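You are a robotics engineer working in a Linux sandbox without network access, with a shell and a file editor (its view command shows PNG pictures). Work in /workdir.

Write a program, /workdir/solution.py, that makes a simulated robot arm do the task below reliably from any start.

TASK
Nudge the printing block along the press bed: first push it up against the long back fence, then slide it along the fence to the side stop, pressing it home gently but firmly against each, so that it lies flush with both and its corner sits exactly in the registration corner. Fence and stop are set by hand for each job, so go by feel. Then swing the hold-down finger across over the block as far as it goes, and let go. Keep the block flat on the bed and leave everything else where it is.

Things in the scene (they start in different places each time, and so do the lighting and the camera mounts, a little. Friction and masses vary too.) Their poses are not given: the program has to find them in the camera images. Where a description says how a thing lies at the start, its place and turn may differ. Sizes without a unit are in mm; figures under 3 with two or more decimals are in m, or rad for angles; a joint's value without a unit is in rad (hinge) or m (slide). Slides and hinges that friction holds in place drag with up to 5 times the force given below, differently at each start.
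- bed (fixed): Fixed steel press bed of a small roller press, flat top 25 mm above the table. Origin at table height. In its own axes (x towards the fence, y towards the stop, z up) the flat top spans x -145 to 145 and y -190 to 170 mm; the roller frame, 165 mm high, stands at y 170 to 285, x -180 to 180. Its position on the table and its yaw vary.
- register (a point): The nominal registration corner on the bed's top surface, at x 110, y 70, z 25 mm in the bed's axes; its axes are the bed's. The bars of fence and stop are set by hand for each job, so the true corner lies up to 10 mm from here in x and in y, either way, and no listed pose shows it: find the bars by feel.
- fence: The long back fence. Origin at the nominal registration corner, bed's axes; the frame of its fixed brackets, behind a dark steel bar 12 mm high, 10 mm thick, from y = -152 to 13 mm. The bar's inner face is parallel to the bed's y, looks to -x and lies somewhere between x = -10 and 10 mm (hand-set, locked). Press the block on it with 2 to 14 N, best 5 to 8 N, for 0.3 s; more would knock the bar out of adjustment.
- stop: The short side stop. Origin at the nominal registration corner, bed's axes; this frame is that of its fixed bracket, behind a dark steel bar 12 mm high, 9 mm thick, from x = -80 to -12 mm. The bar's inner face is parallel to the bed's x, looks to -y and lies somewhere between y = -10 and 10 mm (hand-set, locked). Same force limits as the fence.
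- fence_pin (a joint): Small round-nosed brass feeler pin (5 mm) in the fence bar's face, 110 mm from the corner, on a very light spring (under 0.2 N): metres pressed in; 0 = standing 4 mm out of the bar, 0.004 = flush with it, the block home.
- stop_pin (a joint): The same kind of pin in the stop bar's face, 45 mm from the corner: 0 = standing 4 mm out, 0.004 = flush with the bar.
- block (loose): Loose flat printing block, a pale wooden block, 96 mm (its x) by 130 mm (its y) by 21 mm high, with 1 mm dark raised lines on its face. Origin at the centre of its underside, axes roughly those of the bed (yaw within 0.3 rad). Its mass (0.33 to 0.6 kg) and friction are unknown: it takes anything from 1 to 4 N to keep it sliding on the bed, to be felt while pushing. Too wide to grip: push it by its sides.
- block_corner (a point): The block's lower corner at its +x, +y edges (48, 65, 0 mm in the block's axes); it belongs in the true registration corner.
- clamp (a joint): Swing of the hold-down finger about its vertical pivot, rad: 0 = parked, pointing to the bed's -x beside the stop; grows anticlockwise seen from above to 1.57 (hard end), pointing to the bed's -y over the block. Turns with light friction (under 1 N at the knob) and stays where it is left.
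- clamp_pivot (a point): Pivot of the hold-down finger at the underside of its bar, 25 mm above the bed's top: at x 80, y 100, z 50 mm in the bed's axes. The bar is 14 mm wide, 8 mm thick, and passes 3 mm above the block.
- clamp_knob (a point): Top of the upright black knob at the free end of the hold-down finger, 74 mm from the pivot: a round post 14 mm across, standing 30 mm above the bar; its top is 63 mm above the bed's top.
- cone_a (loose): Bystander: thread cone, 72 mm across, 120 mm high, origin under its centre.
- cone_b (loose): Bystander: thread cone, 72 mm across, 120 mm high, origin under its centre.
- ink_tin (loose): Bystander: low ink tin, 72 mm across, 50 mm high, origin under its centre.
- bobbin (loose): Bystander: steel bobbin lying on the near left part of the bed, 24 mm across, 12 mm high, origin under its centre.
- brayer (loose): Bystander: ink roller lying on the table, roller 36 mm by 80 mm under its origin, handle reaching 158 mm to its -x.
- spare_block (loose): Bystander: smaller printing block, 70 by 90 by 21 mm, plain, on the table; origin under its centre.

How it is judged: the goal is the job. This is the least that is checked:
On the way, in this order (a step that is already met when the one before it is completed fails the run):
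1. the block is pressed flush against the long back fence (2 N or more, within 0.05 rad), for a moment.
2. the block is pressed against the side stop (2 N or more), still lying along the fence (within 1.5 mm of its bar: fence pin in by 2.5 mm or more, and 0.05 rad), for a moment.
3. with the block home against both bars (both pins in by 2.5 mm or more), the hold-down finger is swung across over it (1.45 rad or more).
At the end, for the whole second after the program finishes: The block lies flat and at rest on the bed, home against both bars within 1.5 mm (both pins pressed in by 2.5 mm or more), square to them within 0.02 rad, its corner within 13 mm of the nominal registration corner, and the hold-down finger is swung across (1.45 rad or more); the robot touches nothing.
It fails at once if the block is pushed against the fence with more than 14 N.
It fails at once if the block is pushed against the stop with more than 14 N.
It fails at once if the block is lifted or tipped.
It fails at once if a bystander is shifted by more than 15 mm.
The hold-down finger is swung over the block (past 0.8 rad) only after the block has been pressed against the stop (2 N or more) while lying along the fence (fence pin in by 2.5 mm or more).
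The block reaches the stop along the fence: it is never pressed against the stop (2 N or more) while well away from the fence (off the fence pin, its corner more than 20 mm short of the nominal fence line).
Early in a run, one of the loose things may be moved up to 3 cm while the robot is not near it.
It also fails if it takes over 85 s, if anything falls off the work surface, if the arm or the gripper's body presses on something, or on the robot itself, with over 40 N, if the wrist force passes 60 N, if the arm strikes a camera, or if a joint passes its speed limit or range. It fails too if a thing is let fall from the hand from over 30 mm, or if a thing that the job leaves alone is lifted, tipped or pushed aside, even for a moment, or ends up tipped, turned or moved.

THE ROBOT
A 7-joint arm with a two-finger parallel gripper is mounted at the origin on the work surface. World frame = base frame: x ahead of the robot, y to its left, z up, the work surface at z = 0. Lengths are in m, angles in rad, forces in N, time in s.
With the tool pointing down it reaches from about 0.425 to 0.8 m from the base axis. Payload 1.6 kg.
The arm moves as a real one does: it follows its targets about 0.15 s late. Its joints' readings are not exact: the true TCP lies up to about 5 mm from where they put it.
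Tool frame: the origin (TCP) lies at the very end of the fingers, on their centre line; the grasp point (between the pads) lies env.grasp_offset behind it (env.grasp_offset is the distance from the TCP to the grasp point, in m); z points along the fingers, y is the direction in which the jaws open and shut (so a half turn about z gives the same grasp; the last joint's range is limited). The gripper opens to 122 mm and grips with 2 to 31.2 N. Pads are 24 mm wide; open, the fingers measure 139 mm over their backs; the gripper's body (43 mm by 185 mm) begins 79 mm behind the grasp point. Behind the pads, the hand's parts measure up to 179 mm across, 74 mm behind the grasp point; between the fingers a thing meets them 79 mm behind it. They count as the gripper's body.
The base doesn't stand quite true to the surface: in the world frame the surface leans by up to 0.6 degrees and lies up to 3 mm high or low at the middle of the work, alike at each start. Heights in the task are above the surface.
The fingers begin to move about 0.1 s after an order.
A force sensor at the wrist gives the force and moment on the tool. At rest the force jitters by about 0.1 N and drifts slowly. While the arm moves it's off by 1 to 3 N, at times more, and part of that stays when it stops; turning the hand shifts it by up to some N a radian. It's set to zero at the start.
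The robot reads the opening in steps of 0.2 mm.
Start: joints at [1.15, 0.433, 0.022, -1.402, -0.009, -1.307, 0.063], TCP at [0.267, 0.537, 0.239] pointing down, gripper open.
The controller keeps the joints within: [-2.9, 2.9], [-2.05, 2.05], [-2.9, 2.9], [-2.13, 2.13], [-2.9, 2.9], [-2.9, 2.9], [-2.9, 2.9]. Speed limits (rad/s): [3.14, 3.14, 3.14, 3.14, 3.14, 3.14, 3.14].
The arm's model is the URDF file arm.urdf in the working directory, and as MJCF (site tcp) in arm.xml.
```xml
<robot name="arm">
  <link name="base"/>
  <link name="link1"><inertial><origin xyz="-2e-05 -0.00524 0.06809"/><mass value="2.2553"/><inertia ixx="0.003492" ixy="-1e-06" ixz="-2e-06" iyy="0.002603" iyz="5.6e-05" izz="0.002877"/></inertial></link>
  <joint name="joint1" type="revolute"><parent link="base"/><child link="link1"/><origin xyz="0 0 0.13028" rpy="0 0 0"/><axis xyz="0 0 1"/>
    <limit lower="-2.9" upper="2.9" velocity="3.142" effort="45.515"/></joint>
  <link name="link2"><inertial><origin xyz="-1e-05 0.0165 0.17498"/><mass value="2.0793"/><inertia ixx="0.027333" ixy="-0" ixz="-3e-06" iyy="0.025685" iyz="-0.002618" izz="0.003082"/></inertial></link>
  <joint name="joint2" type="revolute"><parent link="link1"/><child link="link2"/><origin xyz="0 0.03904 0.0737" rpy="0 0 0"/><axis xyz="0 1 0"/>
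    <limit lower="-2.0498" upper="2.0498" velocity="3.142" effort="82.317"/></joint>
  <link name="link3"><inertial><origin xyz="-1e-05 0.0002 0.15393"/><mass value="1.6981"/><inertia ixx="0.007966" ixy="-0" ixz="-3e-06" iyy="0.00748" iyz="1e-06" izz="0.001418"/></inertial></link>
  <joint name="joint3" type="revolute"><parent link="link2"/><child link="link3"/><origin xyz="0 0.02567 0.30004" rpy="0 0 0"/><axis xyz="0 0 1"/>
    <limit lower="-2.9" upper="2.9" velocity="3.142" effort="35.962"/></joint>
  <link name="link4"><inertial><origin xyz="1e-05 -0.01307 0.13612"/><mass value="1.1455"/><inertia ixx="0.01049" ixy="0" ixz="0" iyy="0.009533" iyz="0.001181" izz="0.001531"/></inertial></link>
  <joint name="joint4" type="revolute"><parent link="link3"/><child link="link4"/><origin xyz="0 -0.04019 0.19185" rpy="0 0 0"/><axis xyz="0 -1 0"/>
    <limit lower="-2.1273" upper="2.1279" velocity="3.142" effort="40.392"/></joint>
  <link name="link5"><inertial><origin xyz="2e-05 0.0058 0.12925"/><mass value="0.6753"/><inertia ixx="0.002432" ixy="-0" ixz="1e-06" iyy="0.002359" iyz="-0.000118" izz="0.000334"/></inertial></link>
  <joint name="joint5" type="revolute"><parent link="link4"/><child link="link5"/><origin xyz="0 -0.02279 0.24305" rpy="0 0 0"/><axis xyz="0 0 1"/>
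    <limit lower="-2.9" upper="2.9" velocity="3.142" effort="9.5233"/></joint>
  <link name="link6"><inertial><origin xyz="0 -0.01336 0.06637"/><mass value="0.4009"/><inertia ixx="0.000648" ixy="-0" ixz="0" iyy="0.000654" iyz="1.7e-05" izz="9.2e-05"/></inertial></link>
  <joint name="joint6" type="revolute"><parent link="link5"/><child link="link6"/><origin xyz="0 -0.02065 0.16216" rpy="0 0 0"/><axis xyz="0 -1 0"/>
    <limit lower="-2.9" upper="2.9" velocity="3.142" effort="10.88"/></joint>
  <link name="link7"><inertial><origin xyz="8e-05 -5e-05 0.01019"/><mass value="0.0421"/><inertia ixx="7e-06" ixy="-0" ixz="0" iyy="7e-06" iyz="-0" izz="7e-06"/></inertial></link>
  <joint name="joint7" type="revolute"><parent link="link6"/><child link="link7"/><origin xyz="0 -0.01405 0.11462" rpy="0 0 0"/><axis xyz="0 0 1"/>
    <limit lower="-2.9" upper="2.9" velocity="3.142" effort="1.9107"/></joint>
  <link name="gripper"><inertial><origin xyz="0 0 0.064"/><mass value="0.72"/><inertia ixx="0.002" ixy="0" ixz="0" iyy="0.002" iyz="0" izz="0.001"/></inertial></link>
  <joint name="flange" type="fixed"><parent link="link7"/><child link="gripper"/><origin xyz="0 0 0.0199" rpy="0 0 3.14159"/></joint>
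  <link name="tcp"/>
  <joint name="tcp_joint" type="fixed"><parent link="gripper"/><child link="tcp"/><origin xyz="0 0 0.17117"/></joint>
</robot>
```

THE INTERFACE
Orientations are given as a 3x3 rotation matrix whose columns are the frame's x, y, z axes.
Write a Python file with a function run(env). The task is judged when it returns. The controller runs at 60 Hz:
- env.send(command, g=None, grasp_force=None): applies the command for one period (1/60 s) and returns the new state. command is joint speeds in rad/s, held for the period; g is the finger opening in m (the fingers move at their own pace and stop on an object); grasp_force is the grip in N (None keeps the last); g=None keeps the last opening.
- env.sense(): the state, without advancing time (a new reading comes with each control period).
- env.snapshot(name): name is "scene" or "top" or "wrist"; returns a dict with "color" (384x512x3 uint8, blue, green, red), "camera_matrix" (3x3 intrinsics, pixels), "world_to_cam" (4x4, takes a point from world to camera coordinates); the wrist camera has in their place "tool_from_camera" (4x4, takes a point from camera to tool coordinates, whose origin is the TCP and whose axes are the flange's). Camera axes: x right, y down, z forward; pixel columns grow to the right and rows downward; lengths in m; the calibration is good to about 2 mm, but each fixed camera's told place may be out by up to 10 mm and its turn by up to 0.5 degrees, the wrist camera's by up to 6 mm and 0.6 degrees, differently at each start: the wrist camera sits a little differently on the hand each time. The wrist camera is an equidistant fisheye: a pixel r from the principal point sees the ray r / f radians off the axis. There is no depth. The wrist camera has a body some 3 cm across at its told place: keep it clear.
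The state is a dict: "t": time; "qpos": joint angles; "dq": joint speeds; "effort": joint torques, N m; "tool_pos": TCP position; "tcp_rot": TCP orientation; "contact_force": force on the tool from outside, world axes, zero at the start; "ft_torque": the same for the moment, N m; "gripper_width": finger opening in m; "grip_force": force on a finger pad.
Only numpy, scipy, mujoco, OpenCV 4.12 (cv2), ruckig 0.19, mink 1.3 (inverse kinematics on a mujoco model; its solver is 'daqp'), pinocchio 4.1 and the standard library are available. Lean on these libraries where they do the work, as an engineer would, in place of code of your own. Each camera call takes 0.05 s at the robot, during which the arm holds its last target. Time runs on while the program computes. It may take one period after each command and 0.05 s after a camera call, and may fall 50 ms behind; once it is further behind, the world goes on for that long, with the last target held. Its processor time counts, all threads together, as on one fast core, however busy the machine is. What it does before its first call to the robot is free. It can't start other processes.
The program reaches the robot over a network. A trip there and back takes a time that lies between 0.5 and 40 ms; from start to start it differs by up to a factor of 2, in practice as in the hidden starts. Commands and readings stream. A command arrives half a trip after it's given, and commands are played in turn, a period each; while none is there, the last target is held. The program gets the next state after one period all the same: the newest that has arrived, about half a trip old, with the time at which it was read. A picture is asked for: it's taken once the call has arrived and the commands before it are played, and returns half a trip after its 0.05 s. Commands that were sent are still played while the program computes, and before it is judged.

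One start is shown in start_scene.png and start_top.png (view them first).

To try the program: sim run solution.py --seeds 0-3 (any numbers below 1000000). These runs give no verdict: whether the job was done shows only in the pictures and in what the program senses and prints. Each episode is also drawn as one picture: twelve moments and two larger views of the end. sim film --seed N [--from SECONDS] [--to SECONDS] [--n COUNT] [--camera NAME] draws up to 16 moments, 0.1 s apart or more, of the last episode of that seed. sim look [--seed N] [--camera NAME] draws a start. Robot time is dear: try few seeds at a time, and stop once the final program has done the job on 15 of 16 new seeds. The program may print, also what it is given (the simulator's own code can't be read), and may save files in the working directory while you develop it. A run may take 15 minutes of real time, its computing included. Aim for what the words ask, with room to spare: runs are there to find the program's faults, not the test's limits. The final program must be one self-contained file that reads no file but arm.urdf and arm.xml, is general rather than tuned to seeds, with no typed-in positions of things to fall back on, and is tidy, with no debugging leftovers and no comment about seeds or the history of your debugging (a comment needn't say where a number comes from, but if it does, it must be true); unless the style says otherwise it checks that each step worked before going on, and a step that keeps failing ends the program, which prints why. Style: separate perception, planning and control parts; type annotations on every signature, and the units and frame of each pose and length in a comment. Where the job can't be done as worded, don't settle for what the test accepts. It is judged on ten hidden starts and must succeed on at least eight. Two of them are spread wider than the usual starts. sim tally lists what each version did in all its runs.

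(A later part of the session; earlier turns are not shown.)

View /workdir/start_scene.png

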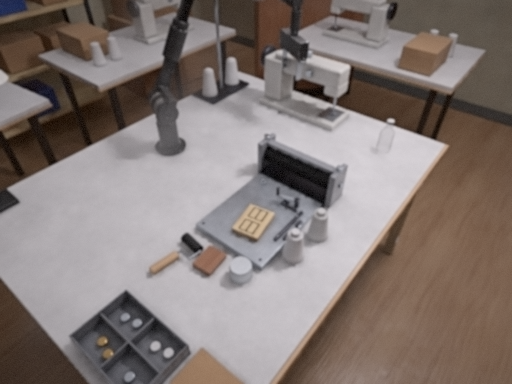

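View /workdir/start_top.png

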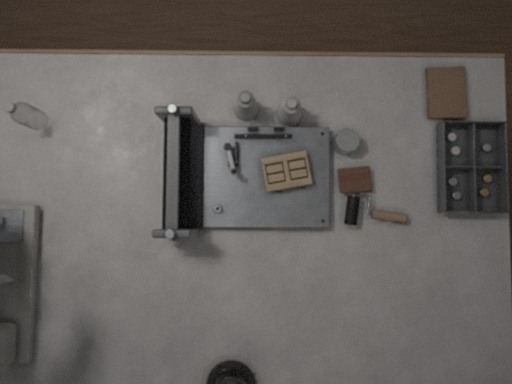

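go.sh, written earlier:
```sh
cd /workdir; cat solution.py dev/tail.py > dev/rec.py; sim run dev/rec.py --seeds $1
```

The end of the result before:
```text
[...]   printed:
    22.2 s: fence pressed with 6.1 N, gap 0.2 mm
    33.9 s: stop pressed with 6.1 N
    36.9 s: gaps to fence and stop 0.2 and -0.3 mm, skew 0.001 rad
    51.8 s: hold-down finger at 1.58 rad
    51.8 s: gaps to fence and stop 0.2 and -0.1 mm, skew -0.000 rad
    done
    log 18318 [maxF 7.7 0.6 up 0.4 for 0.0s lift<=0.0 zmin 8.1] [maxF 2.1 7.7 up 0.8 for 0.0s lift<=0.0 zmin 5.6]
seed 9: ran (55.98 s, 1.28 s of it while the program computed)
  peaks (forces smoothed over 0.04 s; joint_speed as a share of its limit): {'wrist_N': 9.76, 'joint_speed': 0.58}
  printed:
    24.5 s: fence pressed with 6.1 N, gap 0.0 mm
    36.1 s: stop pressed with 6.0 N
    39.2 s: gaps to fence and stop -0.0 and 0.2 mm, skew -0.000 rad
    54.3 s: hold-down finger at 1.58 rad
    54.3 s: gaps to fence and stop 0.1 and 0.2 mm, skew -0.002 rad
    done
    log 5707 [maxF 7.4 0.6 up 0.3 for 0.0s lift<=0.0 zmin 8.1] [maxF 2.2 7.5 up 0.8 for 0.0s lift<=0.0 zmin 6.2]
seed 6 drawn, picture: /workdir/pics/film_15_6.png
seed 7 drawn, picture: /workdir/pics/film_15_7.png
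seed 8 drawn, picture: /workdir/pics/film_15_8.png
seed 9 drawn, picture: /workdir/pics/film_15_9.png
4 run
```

```bash
cd /workdir; PYTHONPATH=dev python - <<'EOF'
from ed import Ed
e=Ed();rep=e.rep
rep("plane_grid(middle_of_reach, 0.42, 0.004)","plane_grid(middle_of_reach, 0.50, 0.004)")
rep("FLUSH_GAP = 0.0014","FLUSH_GAP = 0.0012")
rep("    grid = plane_grid(np.array([0.02, -0.03, BLOCK_HEIGHT]), 0.22, 0.003)\n","    grid = plane_grid(np.array([0.0, 0.0, BLOCK_HEIGHT]), 0.27, 0.003)  # m, bed frame: the whole bed\n")
rep("    for window in (0.010, 0.005):\n","    for window in (0.010, 0.005):  # m\n")
rep("0.006, 0.003):\n","0.006, 0.003):  # m\n")
rep("0.095, pitch)[..., :2]\n","0.095, pitch)[..., :2]  # m, from the block's centre\n")
rep("(along - BLOCK_HALF).max(axis=-1)\n","(along - BLOCK_HALF).max(axis=-1)  # m, beyond the block's outline\n")
rep("0.28, pitch)\n","0.28, pitch)  # m, world frame\n")
rep("abs(np.tan(block.yaw))\n","abs(np.tan(block.yaw))  # m, at the outer finger\n")
rep("- [skew + RUN_UP[X], 0.0]\n","- [skew + RUN_UP[X], 0.0]  # m, bed frame\n")
rep("BED_REAR_EDGE - 2 * PAD_HALF_WIDTH\n","BED_REAR_EDGE - 2 * PAD_HALF_WIDTH  # m\n")
rep("        free = home[axis] - margin - arm.target[axis]\n","        free = home[axis] - margin - arm.target[axis]  # m, before the bar may be met\n")
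rep("home[:2] - arm.position[:2]\n","home[:2] - arm.position[:2]  # N and m, bed frame\n")
rep("@ direction, 0.0) + STAND_OFF\n","@ direction, 0.0) + STAND_OFF  # m\n")
rep("start, 0.0, CLAMP_END - 0.07\n","start, 0.0, CLAMP_END - 0.07  # rad, m/s, rad\n")
rep("start = -STAND_OFF / CLAMP_REACH\n","start = -STAND_OFF / CLAMP_REACH  # rad\n")
rep('''    """The steps of the job, each checked by a fresh look."""''','''    """The steps of the job, each checked by a fresh look.

    Once the press is found, all poses and lengths (m) here are in the bed frame.
    """''')
rep("# m, below the bars' tops, so that pressing does not tip the block","# m, finger tips below the bars' tops, so that pressing does not tip the block")
e.save()
EOF
for s in $(seq 200 229); do sim look --seed $s --camera top; done | awk '{print $2}' > /tmp/looks.txt
cd dev; cat > marg.py <<'EOF'
from replay import *
import glob,inspect
src=inspect.getsource(S.search_block).replace("    return best\n","    return best,best_score\n").replace("search_block","sb");exec(src,S.__dict__)
_,pics=pickle.load(open('log_55647.pkl','rb'));p=pics[0][1];cam=S.Camera(p['camera_matrix'],False,p['world_to_cam']);g=S.plane_grid(np.array([.6,0,.046]),.5,.004)
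out=[]
for f in open('/tmp/looks.txt').read().split():
    im=cv2.imread(f);(c,y),sc=S.sb(im,cam,g);uv=cam.project(c).astype(int);im2=im.copy();cv2.circle(im2,tuple(uv),34,(100,100,100),-1)
    try: s2=S.sb(im2,cam,g)[1]
    except S.StepFailed: s2=0
    print(c[:2]*1e3,round(y,2),round(sc,1),round(s2,1),end=' | ');cv2.circle(im,tuple(uv),3,(0,0,255),-1);out.append(im[80:300,80:400])
cv2.imwrite('/tmp/a.png',np.vstack([np.hstack(out[k:k+5]) for k in range(0,30,5)]));print()
for f in sorted(glob.glob('log_*.pkl')):
    B,V=views(f[4:-4]);bed=S.search_bed(V[0],B);sv=S.Survey(bed);r=[]
    for i,v in enumerate(V):
        c=sv.add_view(v);b=S.locate_block(v.color,c);r.append((int(S.sb(v.color,c,S.plane_grid(np.array([0,0,.021]),.27,.003))[1]),len(S.find_block_outline(S.woodiness(v.color),c,b,.005))))
        if i<2:r.append((S.transform(sv.world_from_bed,np.r_[b.centre,.021])-B)[:2]*1e3)
    k=c.sample(S.woodiness(v.color),S.plane_grid(np.array([.08,.026,.063]),.003,.001)).max()
    print(f,r,'knob wood',k)
EOF
python marg.py
```

View /tmp/a.png

```text
[492.  92.] -0.26 8.0 0 | [ 588. -128.] 0.04 8.3 0 | [444. -48.] 0.28 8.1 0 | [496.  36.] -0.2 8.8 0 | [536.  68.] -0.32 8.5 0 | [544.  24.] -0.56 9.9 0 | [576. -48.] 0.1 8.6 0 | [552.  -8.] -0.08 7.0 0 | [544. -60.] 0.28 8.4 0 | [ 560. -168.] -0.2 5.7 0 | [468. 100.] 0.04 9.0 0 | [588. -92.] 0.04 7.9 0 | [ 456. -236.] 0.28 8.2 0 | [532.  80.] -0.38 6.9 0 | [ 576. -176.] -0.08 7.3 0 | [ 624. -148.] 0.22 7.6 0 | [ 552. -100.] 0.04 8.5 0 | [580.  24.] 0.22 10.0 0 | [540. -76.] -0.14 8.0 0 | [ 520. -100.] 0.1 5.4 0 | [ 604. -180.] 0.52 7.1 0 | [420. -80.] -0.08 6.6 0 | [ 612. -144.] 0.22 7.4 0 | [ 468. -184.] -0.02 7.2 0 | [ 576. -192.] 0.04 7.8 0 | [540.  32.] -0.02 7.8 0 | [ 576. -132.] -0.02 8.2 0 | [604.   0.] 0.22 7.5 0 | [468.  -8.] 0.16 6.8 0 | [ 472. -120.] -0.2 8.5 0 | 
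log_12585.pkl [(20, 60), array([-12.4,  -7.6]), (20, 45), array([-13. ,  -4.3]), (22, 60), (22, 60), (22, 58)] knob wood 4.5078125
log_18318.pkl [(18, 60), array([-7.7, -0.3]), (20, 60), array([-5.1,  0.6]), (19, 60), (19, 60), (18, 57)] knob wood 4.727539
log_21588.pkl [(21, 60), array([0.1, 2.7]), (19, 41), array([-0.1, -2.9]), (21, 60), (21, 60), (20, 60), (21, 60), (19, 58)] knob wood 5.4375
log_27327.pkl [(16, 60), array([-0.3, -1.4]), (18, 60), array([ 0.1, -1.8]), (17, 60), (18, 60), (16, 57)] knob wood 5.3710938
log_30334.pkl [(20, 60), array([-5.5,  6.1]), (22, 44), array([-4.1,  4. ]), (22, 60), (22, 60), (21, 58)] knob wood 4.84375
log_49867.pkl [(17, 60), array([-1.3, -2.2]), (18, 60), array([ 1.4, -2.5]), (19, 60), (20, 60), (20, 58)] knob wood 6.3828125
log_55647.pkl [(20, 60), array([-7.7, -6.5]), (17, 60), array([-7.8, -4.4]), (18, 60), (18, 60), (17, 58)] knob wood 4.203125
log_5707.pkl [(18, 60), array([-9.8, -5.3]), (18, 60), array([-11.3,  -8. ]), (19, 60), (20, 60), (19, 58)] knob wood 12.8125
log_60857.pkl [(21, 60), array([ 1.6, -1.1]), (23, 60), array([ 3.2, -3.4]), (22, 60), (22, 60), (21, 58)] knob wood 7.8164062
log_89940.pkl [(19, 60), array([ -1. , -18.3]), (20, 45), array([  3.8, -17.1]), (19, 60), (19, 60), (18, 58)] knob wood 11.18457
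```

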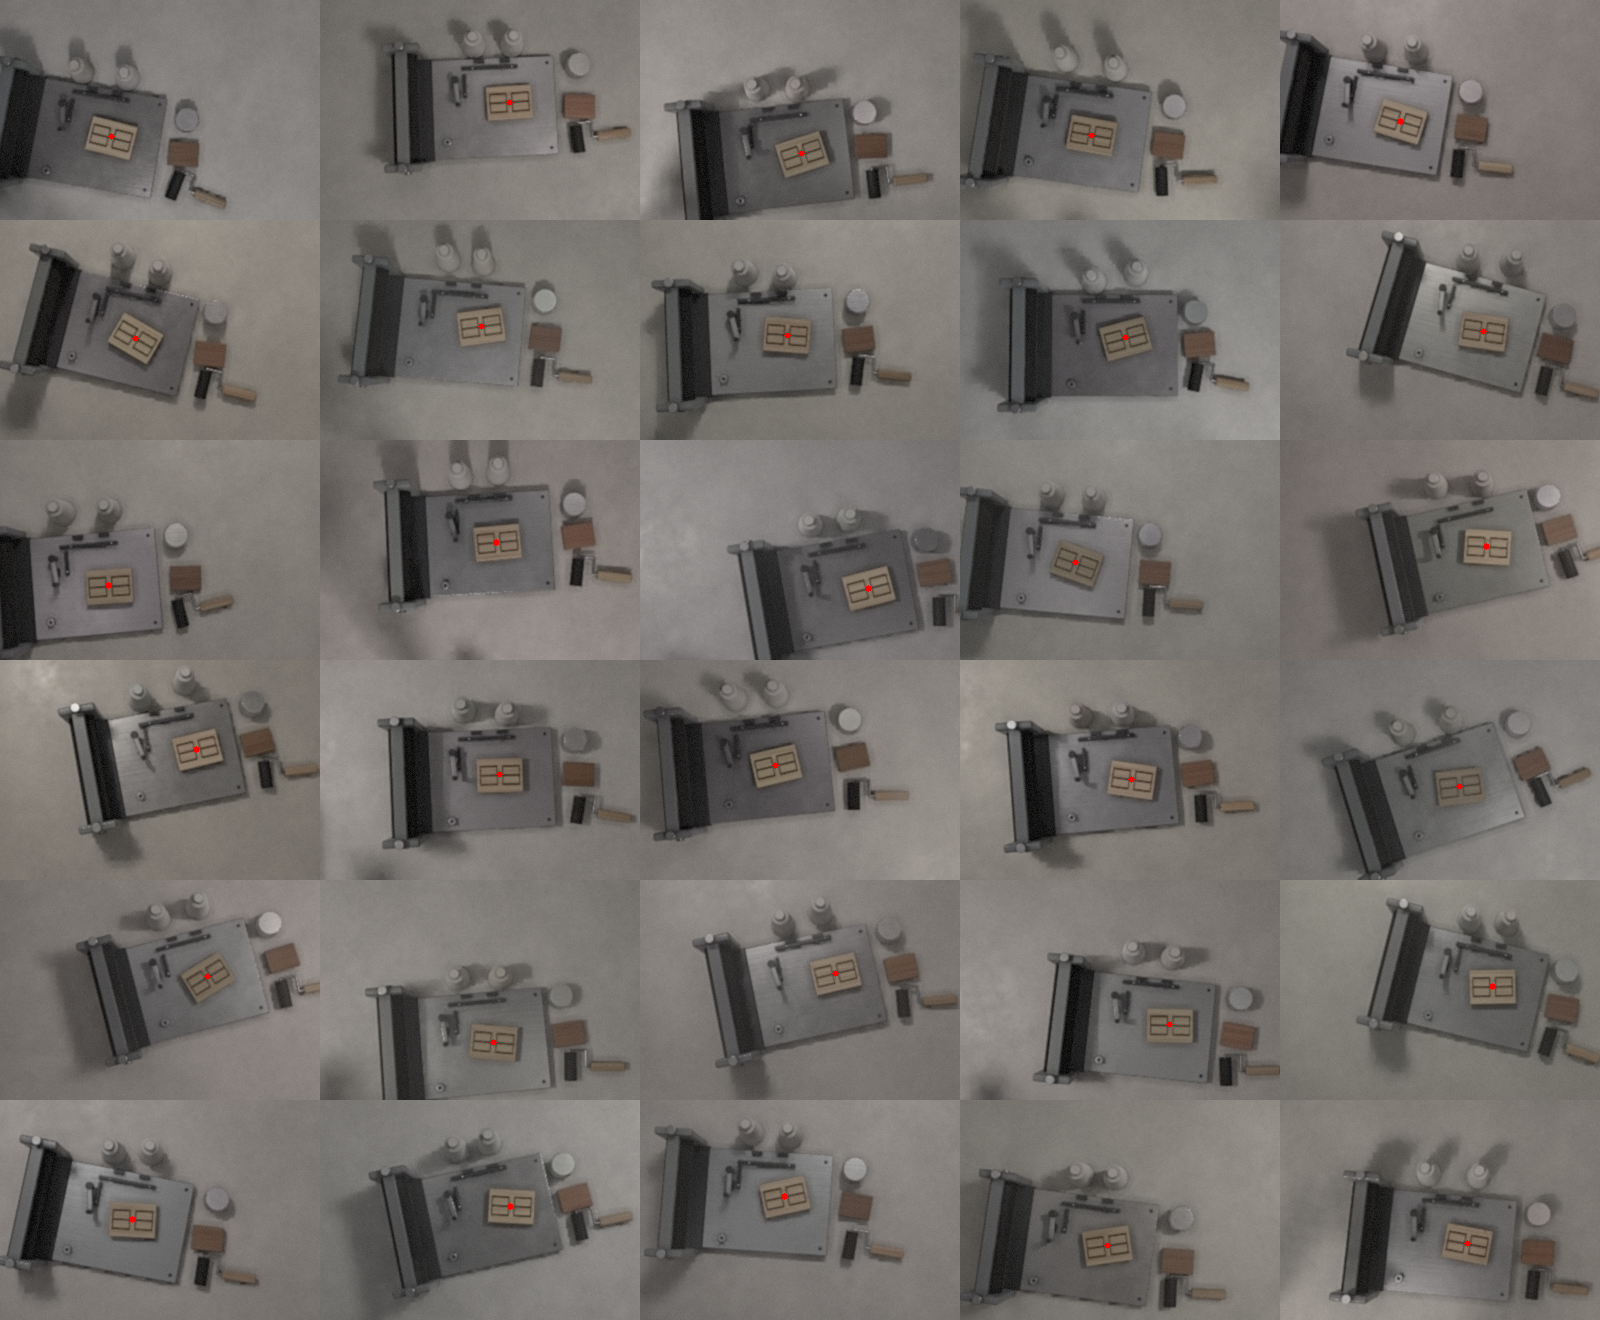

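```bash
cd /workdir; PYTHONPATH=dev python - <<'EOF'
from ed import Ed
e=Ed();rep=e.rep
rep("best_score < 4.0","best_score < 2.5")
rep("    hides_wood = ring(wood, KNOB_RADIUS / 2).max(axis=1) < WOOD_CONTRAST\n","    inside = ring(wood, KNOB_RADIUS / 2).max(axis=1)\n    hides_wood = inside < inside.max() / 2\n")
e.save()
EOF
cd dev; sed -i 's/^for f in sorted(glob.*/for f in []:/' marg.py; python marg.py; for f in log_*.pkl; do k=${f#log_}; python replay.py ${k%.pkl} | tail -2 | awk '{printf "%s ", $(NF-1)}'; done; echo; cd ..; sh dev/go.sh 221,202
```

```text
[492.  92.] -0.26 8.0 0 | [ 588. -128.] 0.04 8.3 0 | [444. -48.] 0.28 8.1 0 | [496.  36.] -0.2 8.8 0 | [536.  68.] -0.32 8.5 0 | [544.  24.] -0.56 9.9 0 | [576. -48.] 0.1 8.6 0 | [552.  -8.] -0.08 7.0 0 | [544. -60.] 0.28 8.4 0 | [ 560. -168.] -0.2 5.7 0 | [468. 100.] 0.04 9.0 0 | [588. -92.] 0.04 7.9 0 | [ 456. -236.] 0.28 8.2 0 | [532.  80.] -0.38 6.9 0 | [ 576. -176.] -0.08 7.3 0 | [ 624. -148.] 0.22 7.6 0 | [ 552. -100.] 0.04 8.5 0 | [580.  24.] 0.22 10.0 0 | [540. -76.] -0.14 8.0 0 | [ 520. -100.] 0.1 5.4 0 | [ 604. -180.] 0.52 7.1 0 | [420. -80.] -0.08 6.6 0 | [ 612. -144.] 0.22 7.4 0 | [ 468. -184.] -0.02 7.2 0 | [ 576. -192.] 0.04 7.8 0 | [540.  32.] -0.02 7.8 0 | [ 576. -132.] -0.02 8.2 0 | [604.   0.] 0.22 7.5 0 | [468.  -8.] 0.16 6.8 0 | [ 472. -120.] -0.2 8.5 0 | 
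0.0 1.565 0.0 1.575 0.0 1.575 0.0 1.575 0.0 1.57 0.0 1.57 0.0 1.57 0.0 1.575 0.0 1.575 0.0 1.575 
seed 221: ran (53.13 s, 1.38 s of it while the program computed)
  peaks (forces smoothed over 0.04 s; joint_speed as a share of its limit): {'wrist_N': 9.32, 'joint_speed': 0.59}
  printed:
      look 6.5 5 [423.3 -51.2  26.5  -6.5   1.1 113.9   2.9   2.2   1.6   1.7  -2.1  -0.9 110.9  60.1] [ -1.9 -37.4] -0.18
      look 23.6 4 [423.6 -51.1  27.3  -8.6  -0.1 111.6   2.6   2.5   0.7   1.9  -1.8   1.3 111.1  60.1] [ 63.2 -28.5] -0.001
    23.6 s: fence pressed with 6.0 N, gap -0.0 mm
    33.4 s: stop pressed with 6.1 N
      look 36.4 4 [423.9 -50.9  27.4  -9.6  -1.5 106.3   2.8   3.1   0.5   3.2  -3.5   6.3 111.2  60.3] [63.2 -4.8] -0.0
    36.4 s: gaps to fence and stop -0.0 and 0.1 mm, skew -0.000 rad
      look 51.5 5 [423.8 -51.1  27.4  -8.9  -1.2 104.7   3.2   3.6   0.6   3.9  -4.6   7.8 111.3  60.4] [63.2 -4.7] -0.001
    51.5 s: hold-down finger at 1.57 rad
    51.5 s: gaps to fence and stop 0.1 and 0.1 mm, skew -0.001 rad
    done
    log 17488 [maxF 7.1 0.6 up 0.3 for 0.0s lift<=0.0 zmin 10.9] [maxF 3.3 7.9 up 0.7 for 0.0s lift<=0.0 zmin 7.1]
seed 202: ran (55.74 s, 1.48 s of it while the program computed)
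  peaks (forces smoothed over 0.04 s; joint_speed as a share of its limit): {'wrist_N': 9.4, 'joint_speed': 0.58}
  printed:
      look 6.5 5 [440.8  -1.7  25.1  -4.5  -3.6 123.4   4.3  -3.3  -0.7   1.7  -2.3  -1.1 104.7  78.5] [ -2.4 -56.2] 0.201
      look 23.4 5 [441.2  -1.8  27.6  -6.1  -5.1 121.6   4.4  -3.1  -3.4   0.1  -3.    0.8 104.8  78.7] [ 56.8 -55.3] 0.001
    23.4 s: fence pressed with 5.9 N, gap 0.1 mm
    36.0 s: stop pressed with 6.0 N
      look 39.0 5 [441.9  -1.4  27.5  -8.   -6.  110.1   5.4  -2.3  -3.7   1.4  -7.6  12.  105.   79.4] [57.  14.2] 0.0
    39.0 s: gaps to fence and stop -0.0 and 0.2 mm, skew 0.000 rad
      look 54.1 5 [441.8  -1.5  27.5  -7.2  -5.9 110.2   5.5  -2.3  -3.6   1.5  -8.1  11.7 105.   79.6] [57.  14.3] -0.002
    54.1 s: hold-down finger at 1.58 rad
    54.1 s: gaps to fence and stop 0.1 and 0.4 mm, skew -0.002 rad
    done
    log 24684 [maxF 7.4 0.6 up 0.1 for 0.0s lift<=0.0 zmin 10.4] [maxF 3.1 7.8 up 1.0 for 0.0s lift<=0.0 zmin 7.1]
seed 202 drawn, picture: /workdir/pics/film_17_202.png
seed 221 drawn, picture: /workdir/pics/film_17_221.png
2 run
```

```bash
cd /workdir; md5sum solution.py; sim run solution.py --seeds 1000-1007 | tee /tmp/v1.txt | grep -v "printed\|drawn"
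```

```text
80dd6ff12eff96e2bc8948c59ff7115e  solution.py
seed 1000: ran (55.34 s, 1.2 s of it while the program computed)
  peaks (forces smoothed over 0.04 s; joint_speed as a share of its limit): {'wrist_N': 9.42, 'joint_speed': 0.58}
    23.0 s: fence pressed with 6.0 N, gap 0.5 mm
    35.9 s: stop pressed with 6.2 N
    38.9 s: gaps to fence and stop 0.5 and -0.3 mm, skew 0.001 rad
    53.9 s: hold-down finger at 1.57 rad
    53.9 s: gaps to fence and stop 0.6 and -0.1 mm, skew -0.001 rad
    done
seed 1001: ran (56.53 s, 1.23 s of it while the program computed)
  peaks (forces smoothed over 0.04 s; joint_speed as a share of its limit): {'wrist_N': 9.21, 'joint_speed': 0.58}
    24.6 s: fence pressed with 6.0 N, gap 0.1 mm
    36.9 s: stop pressed with 6.1 N
    39.9 s: gaps to fence and stop 0.0 and -0.3 mm, skew -0.001 rad
    55.0 s: hold-down finger at 1.58 rad
    55.0 s: gaps to fence and stop 0.1 and -0.1 mm, skew -0.001 rad
    done
seed 1002: ran (55.92 s, 1.25 s of it while the program computed)
  peaks (forces smoothed over 0.04 s; joint_speed as a share of its limit): {'wrist_N': 10.14, 'joint_speed': 0.57}
    24.6 s: fence pressed with 6.2 N, gap 0.4 mm
    36.5 s: stop pressed with 6.1 N
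    39.5 s: gaps to fence and stop 0.5 and -0.1 mm, skew 0.001 rad
    54.5 s: hold-down finger at 1.58 rad
    54.5 s: gaps to fence and stop 0.4 and 0.1 mm, skew -0.001 rad
    done
seed 1003: ran (54.98 s, 1.29 s of it while the program computed)
  peaks (forces smoothed over 0.04 s; joint_speed as a share of its limit): {'wrist_N': 9.09, 'joint_speed': 0.57}
    22.6 s: fence pressed with 5.9 N, gap -0.1 mm
    35.4 s: stop pressed with 6.1 N
    38.5 s: gaps to fence and stop 0.0 and 0.1 mm, skew 0.001 rad
    53.5 s: hold-down finger at 1.57 rad
    53.5 s: gaps to fence and stop 0.1 and 0.1 mm, skew -0.000 rad
    done
seed 1004: ran (55.13 s, 1.25 s of it while the program computed)
  peaks (forces smoothed over 0.04 s; joint_speed as a share of its limit): {'wrist_N': 9.66, 'joint_speed': 0.57}
    23.7 s: fence pressed with 5.8 N, gap 0.1 mm
    35.5 s: stop pressed with 6.0 N
    38.5 s: gaps to fence and stop 0.1 and -0.3 mm, skew 0.001 rad
    53.6 s: hold-down finger at 1.57 rad
    53.6 s: gaps to fence and stop 0.0 and -0.1 mm, skew -0.000 rad
    done
seed 1005: ran (52.17 s, 1.25 s of it while the program computed)
  peaks (forces smoothed over 0.04 s; joint_speed as a share of its limit): {'wrist_N': 9.76, 'joint_speed': 0.58}
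    21.5 s: fence pressed with 6.0 N, gap 0.3 mm
    32.6 s: stop pressed with 6.3 N
    35.7 s: gaps to fence and stop 0.2 and -0.2 mm, skew 0.001 rad
    50.6 s: hold-down finger at 1.57 rad
    50.6 s: gaps to fence and stop 0.4 and -0.1 mm, skew -0.001 rad
    done
seed 1006: ran (54.28 s, 1.27 s of it while the program computed)
  peaks (forces smoothed over 0.04 s; joint_speed as a share of its limit): {'wrist_N': 9.17, 'joint_speed': 0.58}
    22.8 s: fence pressed with 5.9 N, gap 0.2 mm
    34.8 s: stop pressed with 6.1 N
    37.8 s: gaps to fence and stop 0.1 and -0.5 mm, skew -0.001 rad
    52.8 s: hold-down finger at 1.57 rad
    52.8 s: gaps to fence and stop 0.3 and -0.2 mm, skew -0.002 rad
    done
seed 1007: ran (53.97 s, 1.18 s of it while the program computed)
  peaks (forces smoothed over 0.04 s; joint_speed as a share of its limit): {'wrist_N': 9.44, 'joint_speed': 0.57}
    23.4 s: fence pressed with 6.0 N, gap 0.2 mm
    34.6 s: stop pressed with 6.1 N
    37.7 s: gaps to fence and stop 0.3 and -0.5 mm, skew 0.002 rad
    52.5 s: hold-down finger at 1.57 rad
    52.5 s: gaps to fence and stop 0.1 and -0.1 mm, skew 0.000 rad
    done
8 run
```

```bash
cd /workdir; sim run solution.py --seeds 1008-1015 | tee /tmp/v2.txt | grep -v "printed\|drawn"; python - <<'EOF'
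import re,cv2,numpy as np
P=re.findall(r'picture: (\S+)',open('/tmp/v1.txt').read()+open('/tmp/v2.txt').read());print(len(P))
I=[cv2.imread(p) for p in P]
W=[cv2.resize(i[675:,:600],(440,330)) for i in I]
cv2.imwrite('/tmp/a.png',np.vstack([np.hstack(W[k:k+4]) for k in range(0,16,4)]))
W=[cv2.resize(np.hstack([i[50:200,60:260],i[500:650,960:1160]]),(480,180)) for i in I]
cv2.imwrite('/tmp/b.png',np.vstack([np.hstack(W[k:k+3]+[W[0]*0]*(3-len(W[k:k+3]))) for k in range(0,16,3)]))
EOF
sim tally solution.py
```

View /tmp/a.png

View /tmp/b.png

```text
seed 1008: ran (53.48 s, 1.27 s of it while the program computed)
  peaks (forces smoothed over 0.04 s; joint_speed as a share of its limit): {'wrist_N': 9.51, 'joint_speed': 0.58}
    23.9 s: fence pressed with 6.0 N, gap 0.0 mm
    33.9 s: stop pressed with 6.1 N
    36.9 s: gaps to fence and stop 0.2 and -0.4 mm, skew 0.001 rad
    52.0 s: hold-down finger at 1.57 rad
    52.0 s: gaps to fence and stop 0.2 and -0.5 mm, skew 0.002 rad
    done
seed 1009: ran (54.57 s, 1.25 s of it while the program computed)
  peaks (forces smoothed over 0.04 s; joint_speed as a share of its limit): {'wrist_N': 9.85, 'joint_speed': 0.56}
    22.1 s: fence pressed with 6.0 N, gap 0.2 mm
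    35.0 s: stop pressed with 6.0 N
    38.0 s: gaps to fence and stop 0.0 and -0.1 mm, skew 0.001 rad
    53.1 s: hold-down finger at 1.58 rad
    53.1 s: gaps to fence and stop 0.1 and -0.2 mm, skew -0.001 rad
    done
seed 1010: ran (52.94 s, 1.22 s of it while the program computed)
  peaks (forces smoothed over 0.04 s; joint_speed as a share of its limit): {'wrist_N': 9.43, 'joint_speed': 0.58}
    21.9 s: fence pressed with 6.0 N, gap 0.1 mm
    33.5 s: stop pressed with 6.2 N
    36.6 s: gaps to fence and stop -0.0 and -0.4 mm, skew -0.000 rad
    51.4 s: hold-down finger at 1.59 rad
    51.4 s: gaps to fence and stop 0.0 and -0.3 mm, skew -0.001 rad
    done
seed 1011: ran (57.73 s, 1.23 s of it while the program computed)
  peaks (forces smoothed over 0.04 s; joint_speed as a share of its limit): {'wrist_N': 10.55, 'joint_speed': 0.57}
    24.3 s: fence pressed with 6.0 N, gap 0.3 mm
    38.2 s: stop pressed with 5.9 N
    41.3 s: gaps to fence and stop 0.2 and -0.3 mm, skew 0.000 rad
    56.3 s: hold-down finger at 1.57 rad
    56.3 s: gaps to fence and stop 0.1 and 0.0 mm, skew -0.000 rad
    done
seed 1012: ran (54.28 s, 1.21 s of it while the program computed)
  peaks (forces smoothed over 0.04 s; joint_speed as a share of its limit): {'wrist_N': 8.74, 'joint_speed': 0.56}
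    23.0 s: fence pressed with 5.9 N, gap 0.1 mm
    34.8 s: stop pressed with 6.0 N
    37.8 s: gaps to fence and stop 0.1 and -1.2 mm, skew -0.001 rad
    52.8 s: hold-down finger at 1.57 rad
    52.8 s: gaps to fence and stop 0.2 and -1.1 mm, skew 0.001 rad
    done
seed 1013: ran (54.94 s, 1.17 s of it while the program computed)
  peaks (forces smoothed over 0.04 s; joint_speed as a share of its limit): {'wrist_N': 9.2, 'joint_speed': 0.58}
    23.1 s: fence pressed with 5.9 N, gap 0.3 mm
    35.4 s: stop pressed with 6.1 N
    38.5 s: gaps to fence and stop 0.4 and -0.2 mm, skew 0.002 rad
    53.5 s: hold-down finger at 1.57 rad
    53.5 s: gaps to fence and stop 0.4 and -0.3 mm, skew 0.001 rad
    done
seed 1014: ran (56.65 s, 1.2 s of it while the program computed)
  peaks (forces smoothed over 0.04 s; joint_speed as a share of its limit): {'wrist_N': 10.67, 'joint_speed': 0.57}
    22.9 s: fence pressed with 6.0 N, gap 0.3 mm
    37.1 s: stop pressed with 5.9 N
    40.2 s: gaps to fence and stop 0.3 and -0.2 mm, skew 0.000 rad
    55.2 s: hold-down finger at 1.57 rad
    55.2 s: gaps to fence and stop 0.4 and 0.1 mm, skew -0.000 rad
    done
seed 1015: ran (57.56 s, 1.21 s of it while the program computed)
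  peaks (forces smoothed over 0.04 s; joint_speed as a share of its limit): {'wrist_N': 11.1, 'joint_speed': 0.57}
    24.6 s: fence pressed with 6.2 N, gap 0.3 mm
    38.0 s: stop pressed with 6.1 N
    41.0 s: gaps to fence and stop 0.3 and -0.2 mm, skew -0.003 rad
    56.1 s: hold-down finger at 1.58 rad
    56.1 s: gaps to fence and stop 0.2 and -0.1 mm, skew -0.003 rad
    done
8 run
16
version 1, dev/probe1.py: 1 runs, on seeds 0; peak wrist force 1 N, highest fall 0 mm, largest shift of a thing to be left alone 0 mm
version 2, dev/rec.py: 1 runs, on seeds 0; peak wrist force 10 N, highest fall 6 mm, largest shift of a thing to be left alone 0 mm
version 3, dev/rec.py: 2 runs, on seeds 0,5; peak wrist force 9 N, highest fall 0 mm, largest shift of a thing to be left alone 0 mm
version 4, dev/rec.py: 4 runs, on seeds 1-4; peak wrist force 10 N, highest fall 0 mm, largest shift of a thing to be left alone 0 mm
version 5, dev/rec.py: 2 runs, on seeds 1,3; peak wrist force 10 N, highest fall 0 mm, largest shift of a thing to be left alone 0 mm
version 6, dev/stress.py: 1 runs, on seeds 5; peak wrist force 12 N, highest fall 0 mm, largest shift of a thing to be left alone 0 mm
version 7, dev/rec.py: 4 runs, on seeds 6-9; peak wrist force 10 N, highest fall 0 mm, largest shift of a thing to be left alone 0 mm
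version 8, dev/rec.py: 2 runs, on seeds 202,221; peak wrist force 9 N, highest fall 0 mm, largest shift of a thing to be left alone 0 mm
version 9, solution.py as it stands: 16 runs, on seeds 1000-1015; peak wrist force 11 N, highest fall 0 mm, largest shift of a thing to be left alone 0 mm
```

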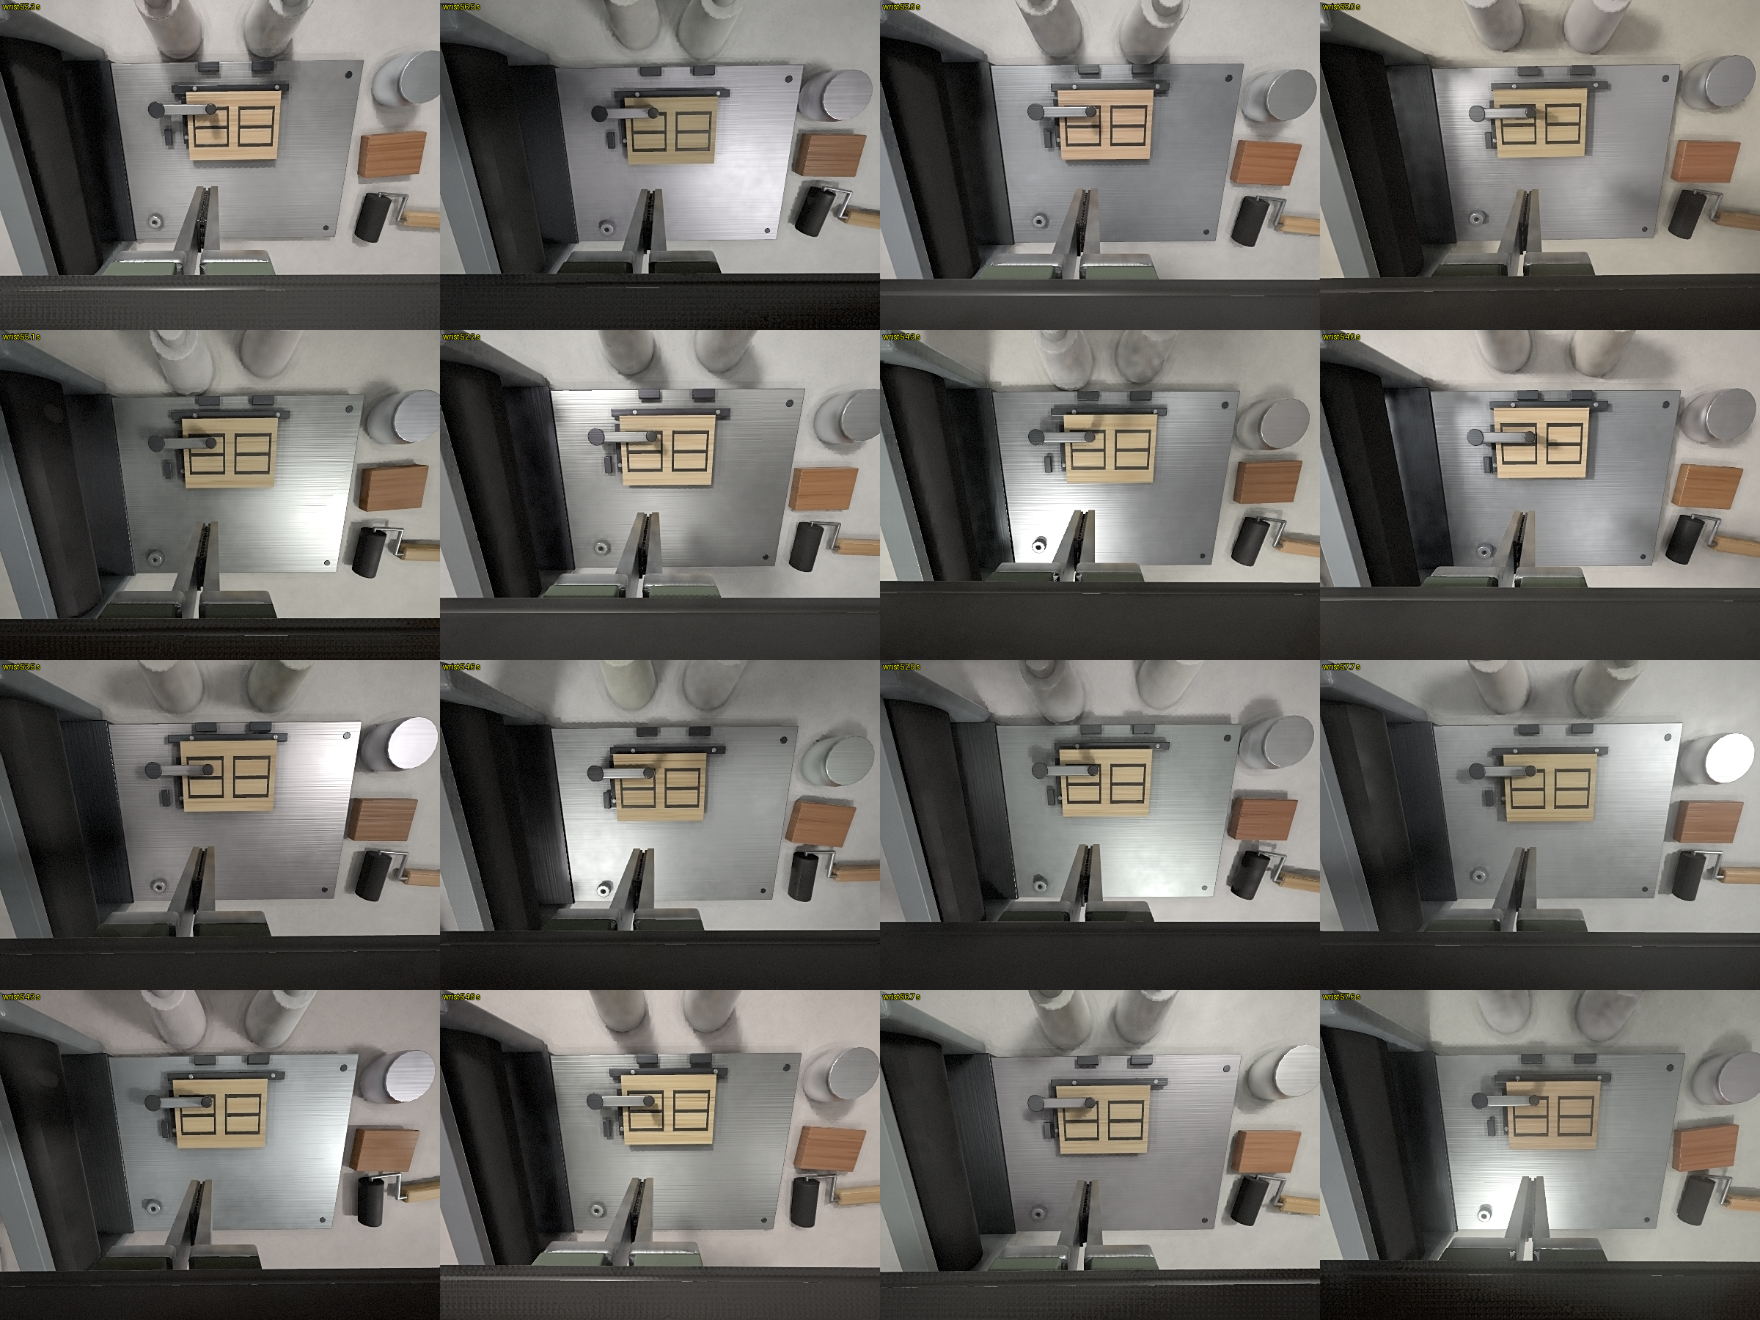

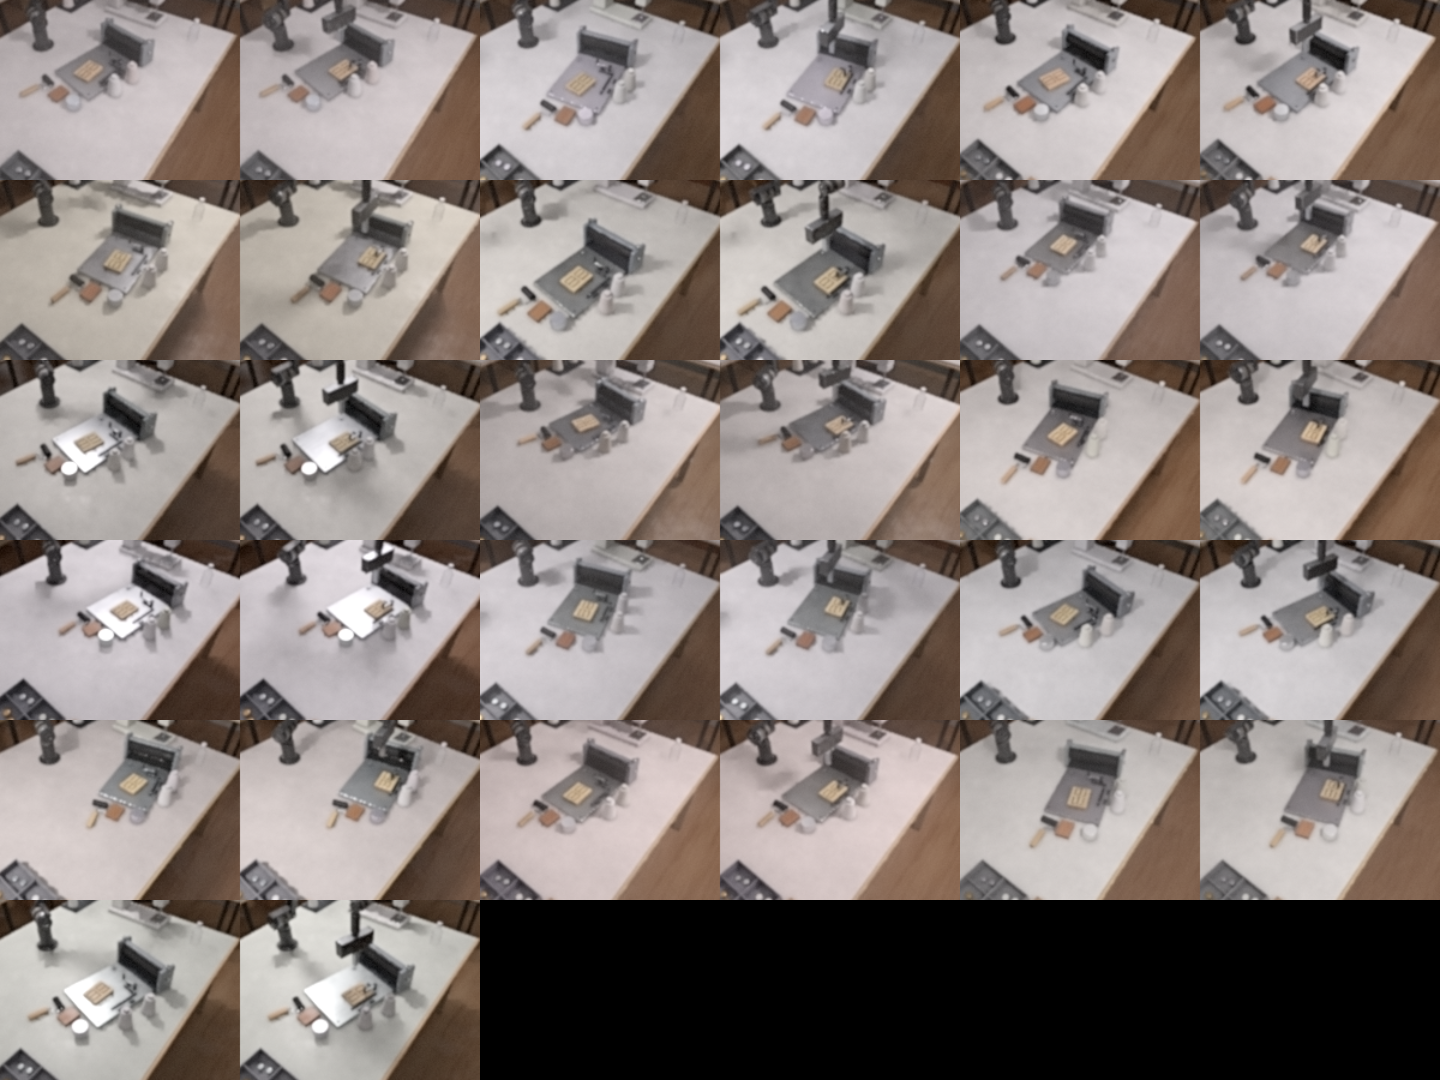

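```bash
cd /workdir; md5sum solution.py; python - <<'EOF'
import ast,re
s=open('solution.py').read();t=ast.parse(s)
for n in ast.walk(t):
    if isinstance(n,ast.FunctionDef) and (n.returns is None or any(a.annotation is None and a.arg!='self' for a in n.args.args)): print('unannotated',n.name)
names={a.asname or a.name for n in t.body if isinstance(n,(ast.Import,ast.ImportFrom)) for a in n.names}|set(re.findall(r'^([A-Z_]+) =',s,re.M))|set(re.findall(r'def (\w+)',s))
print('used once:',[n for n in names if len(re.findall(rf'\b{n}\b',s))<2]); print(re.findall(r'seed|pickle|open\(',s), len(s.splitlines()))
EOF
```

```text
80dd6ff12eff96e2bc8948c59ff7115e  solution.py
used once: ['annotations']
[] 919
```

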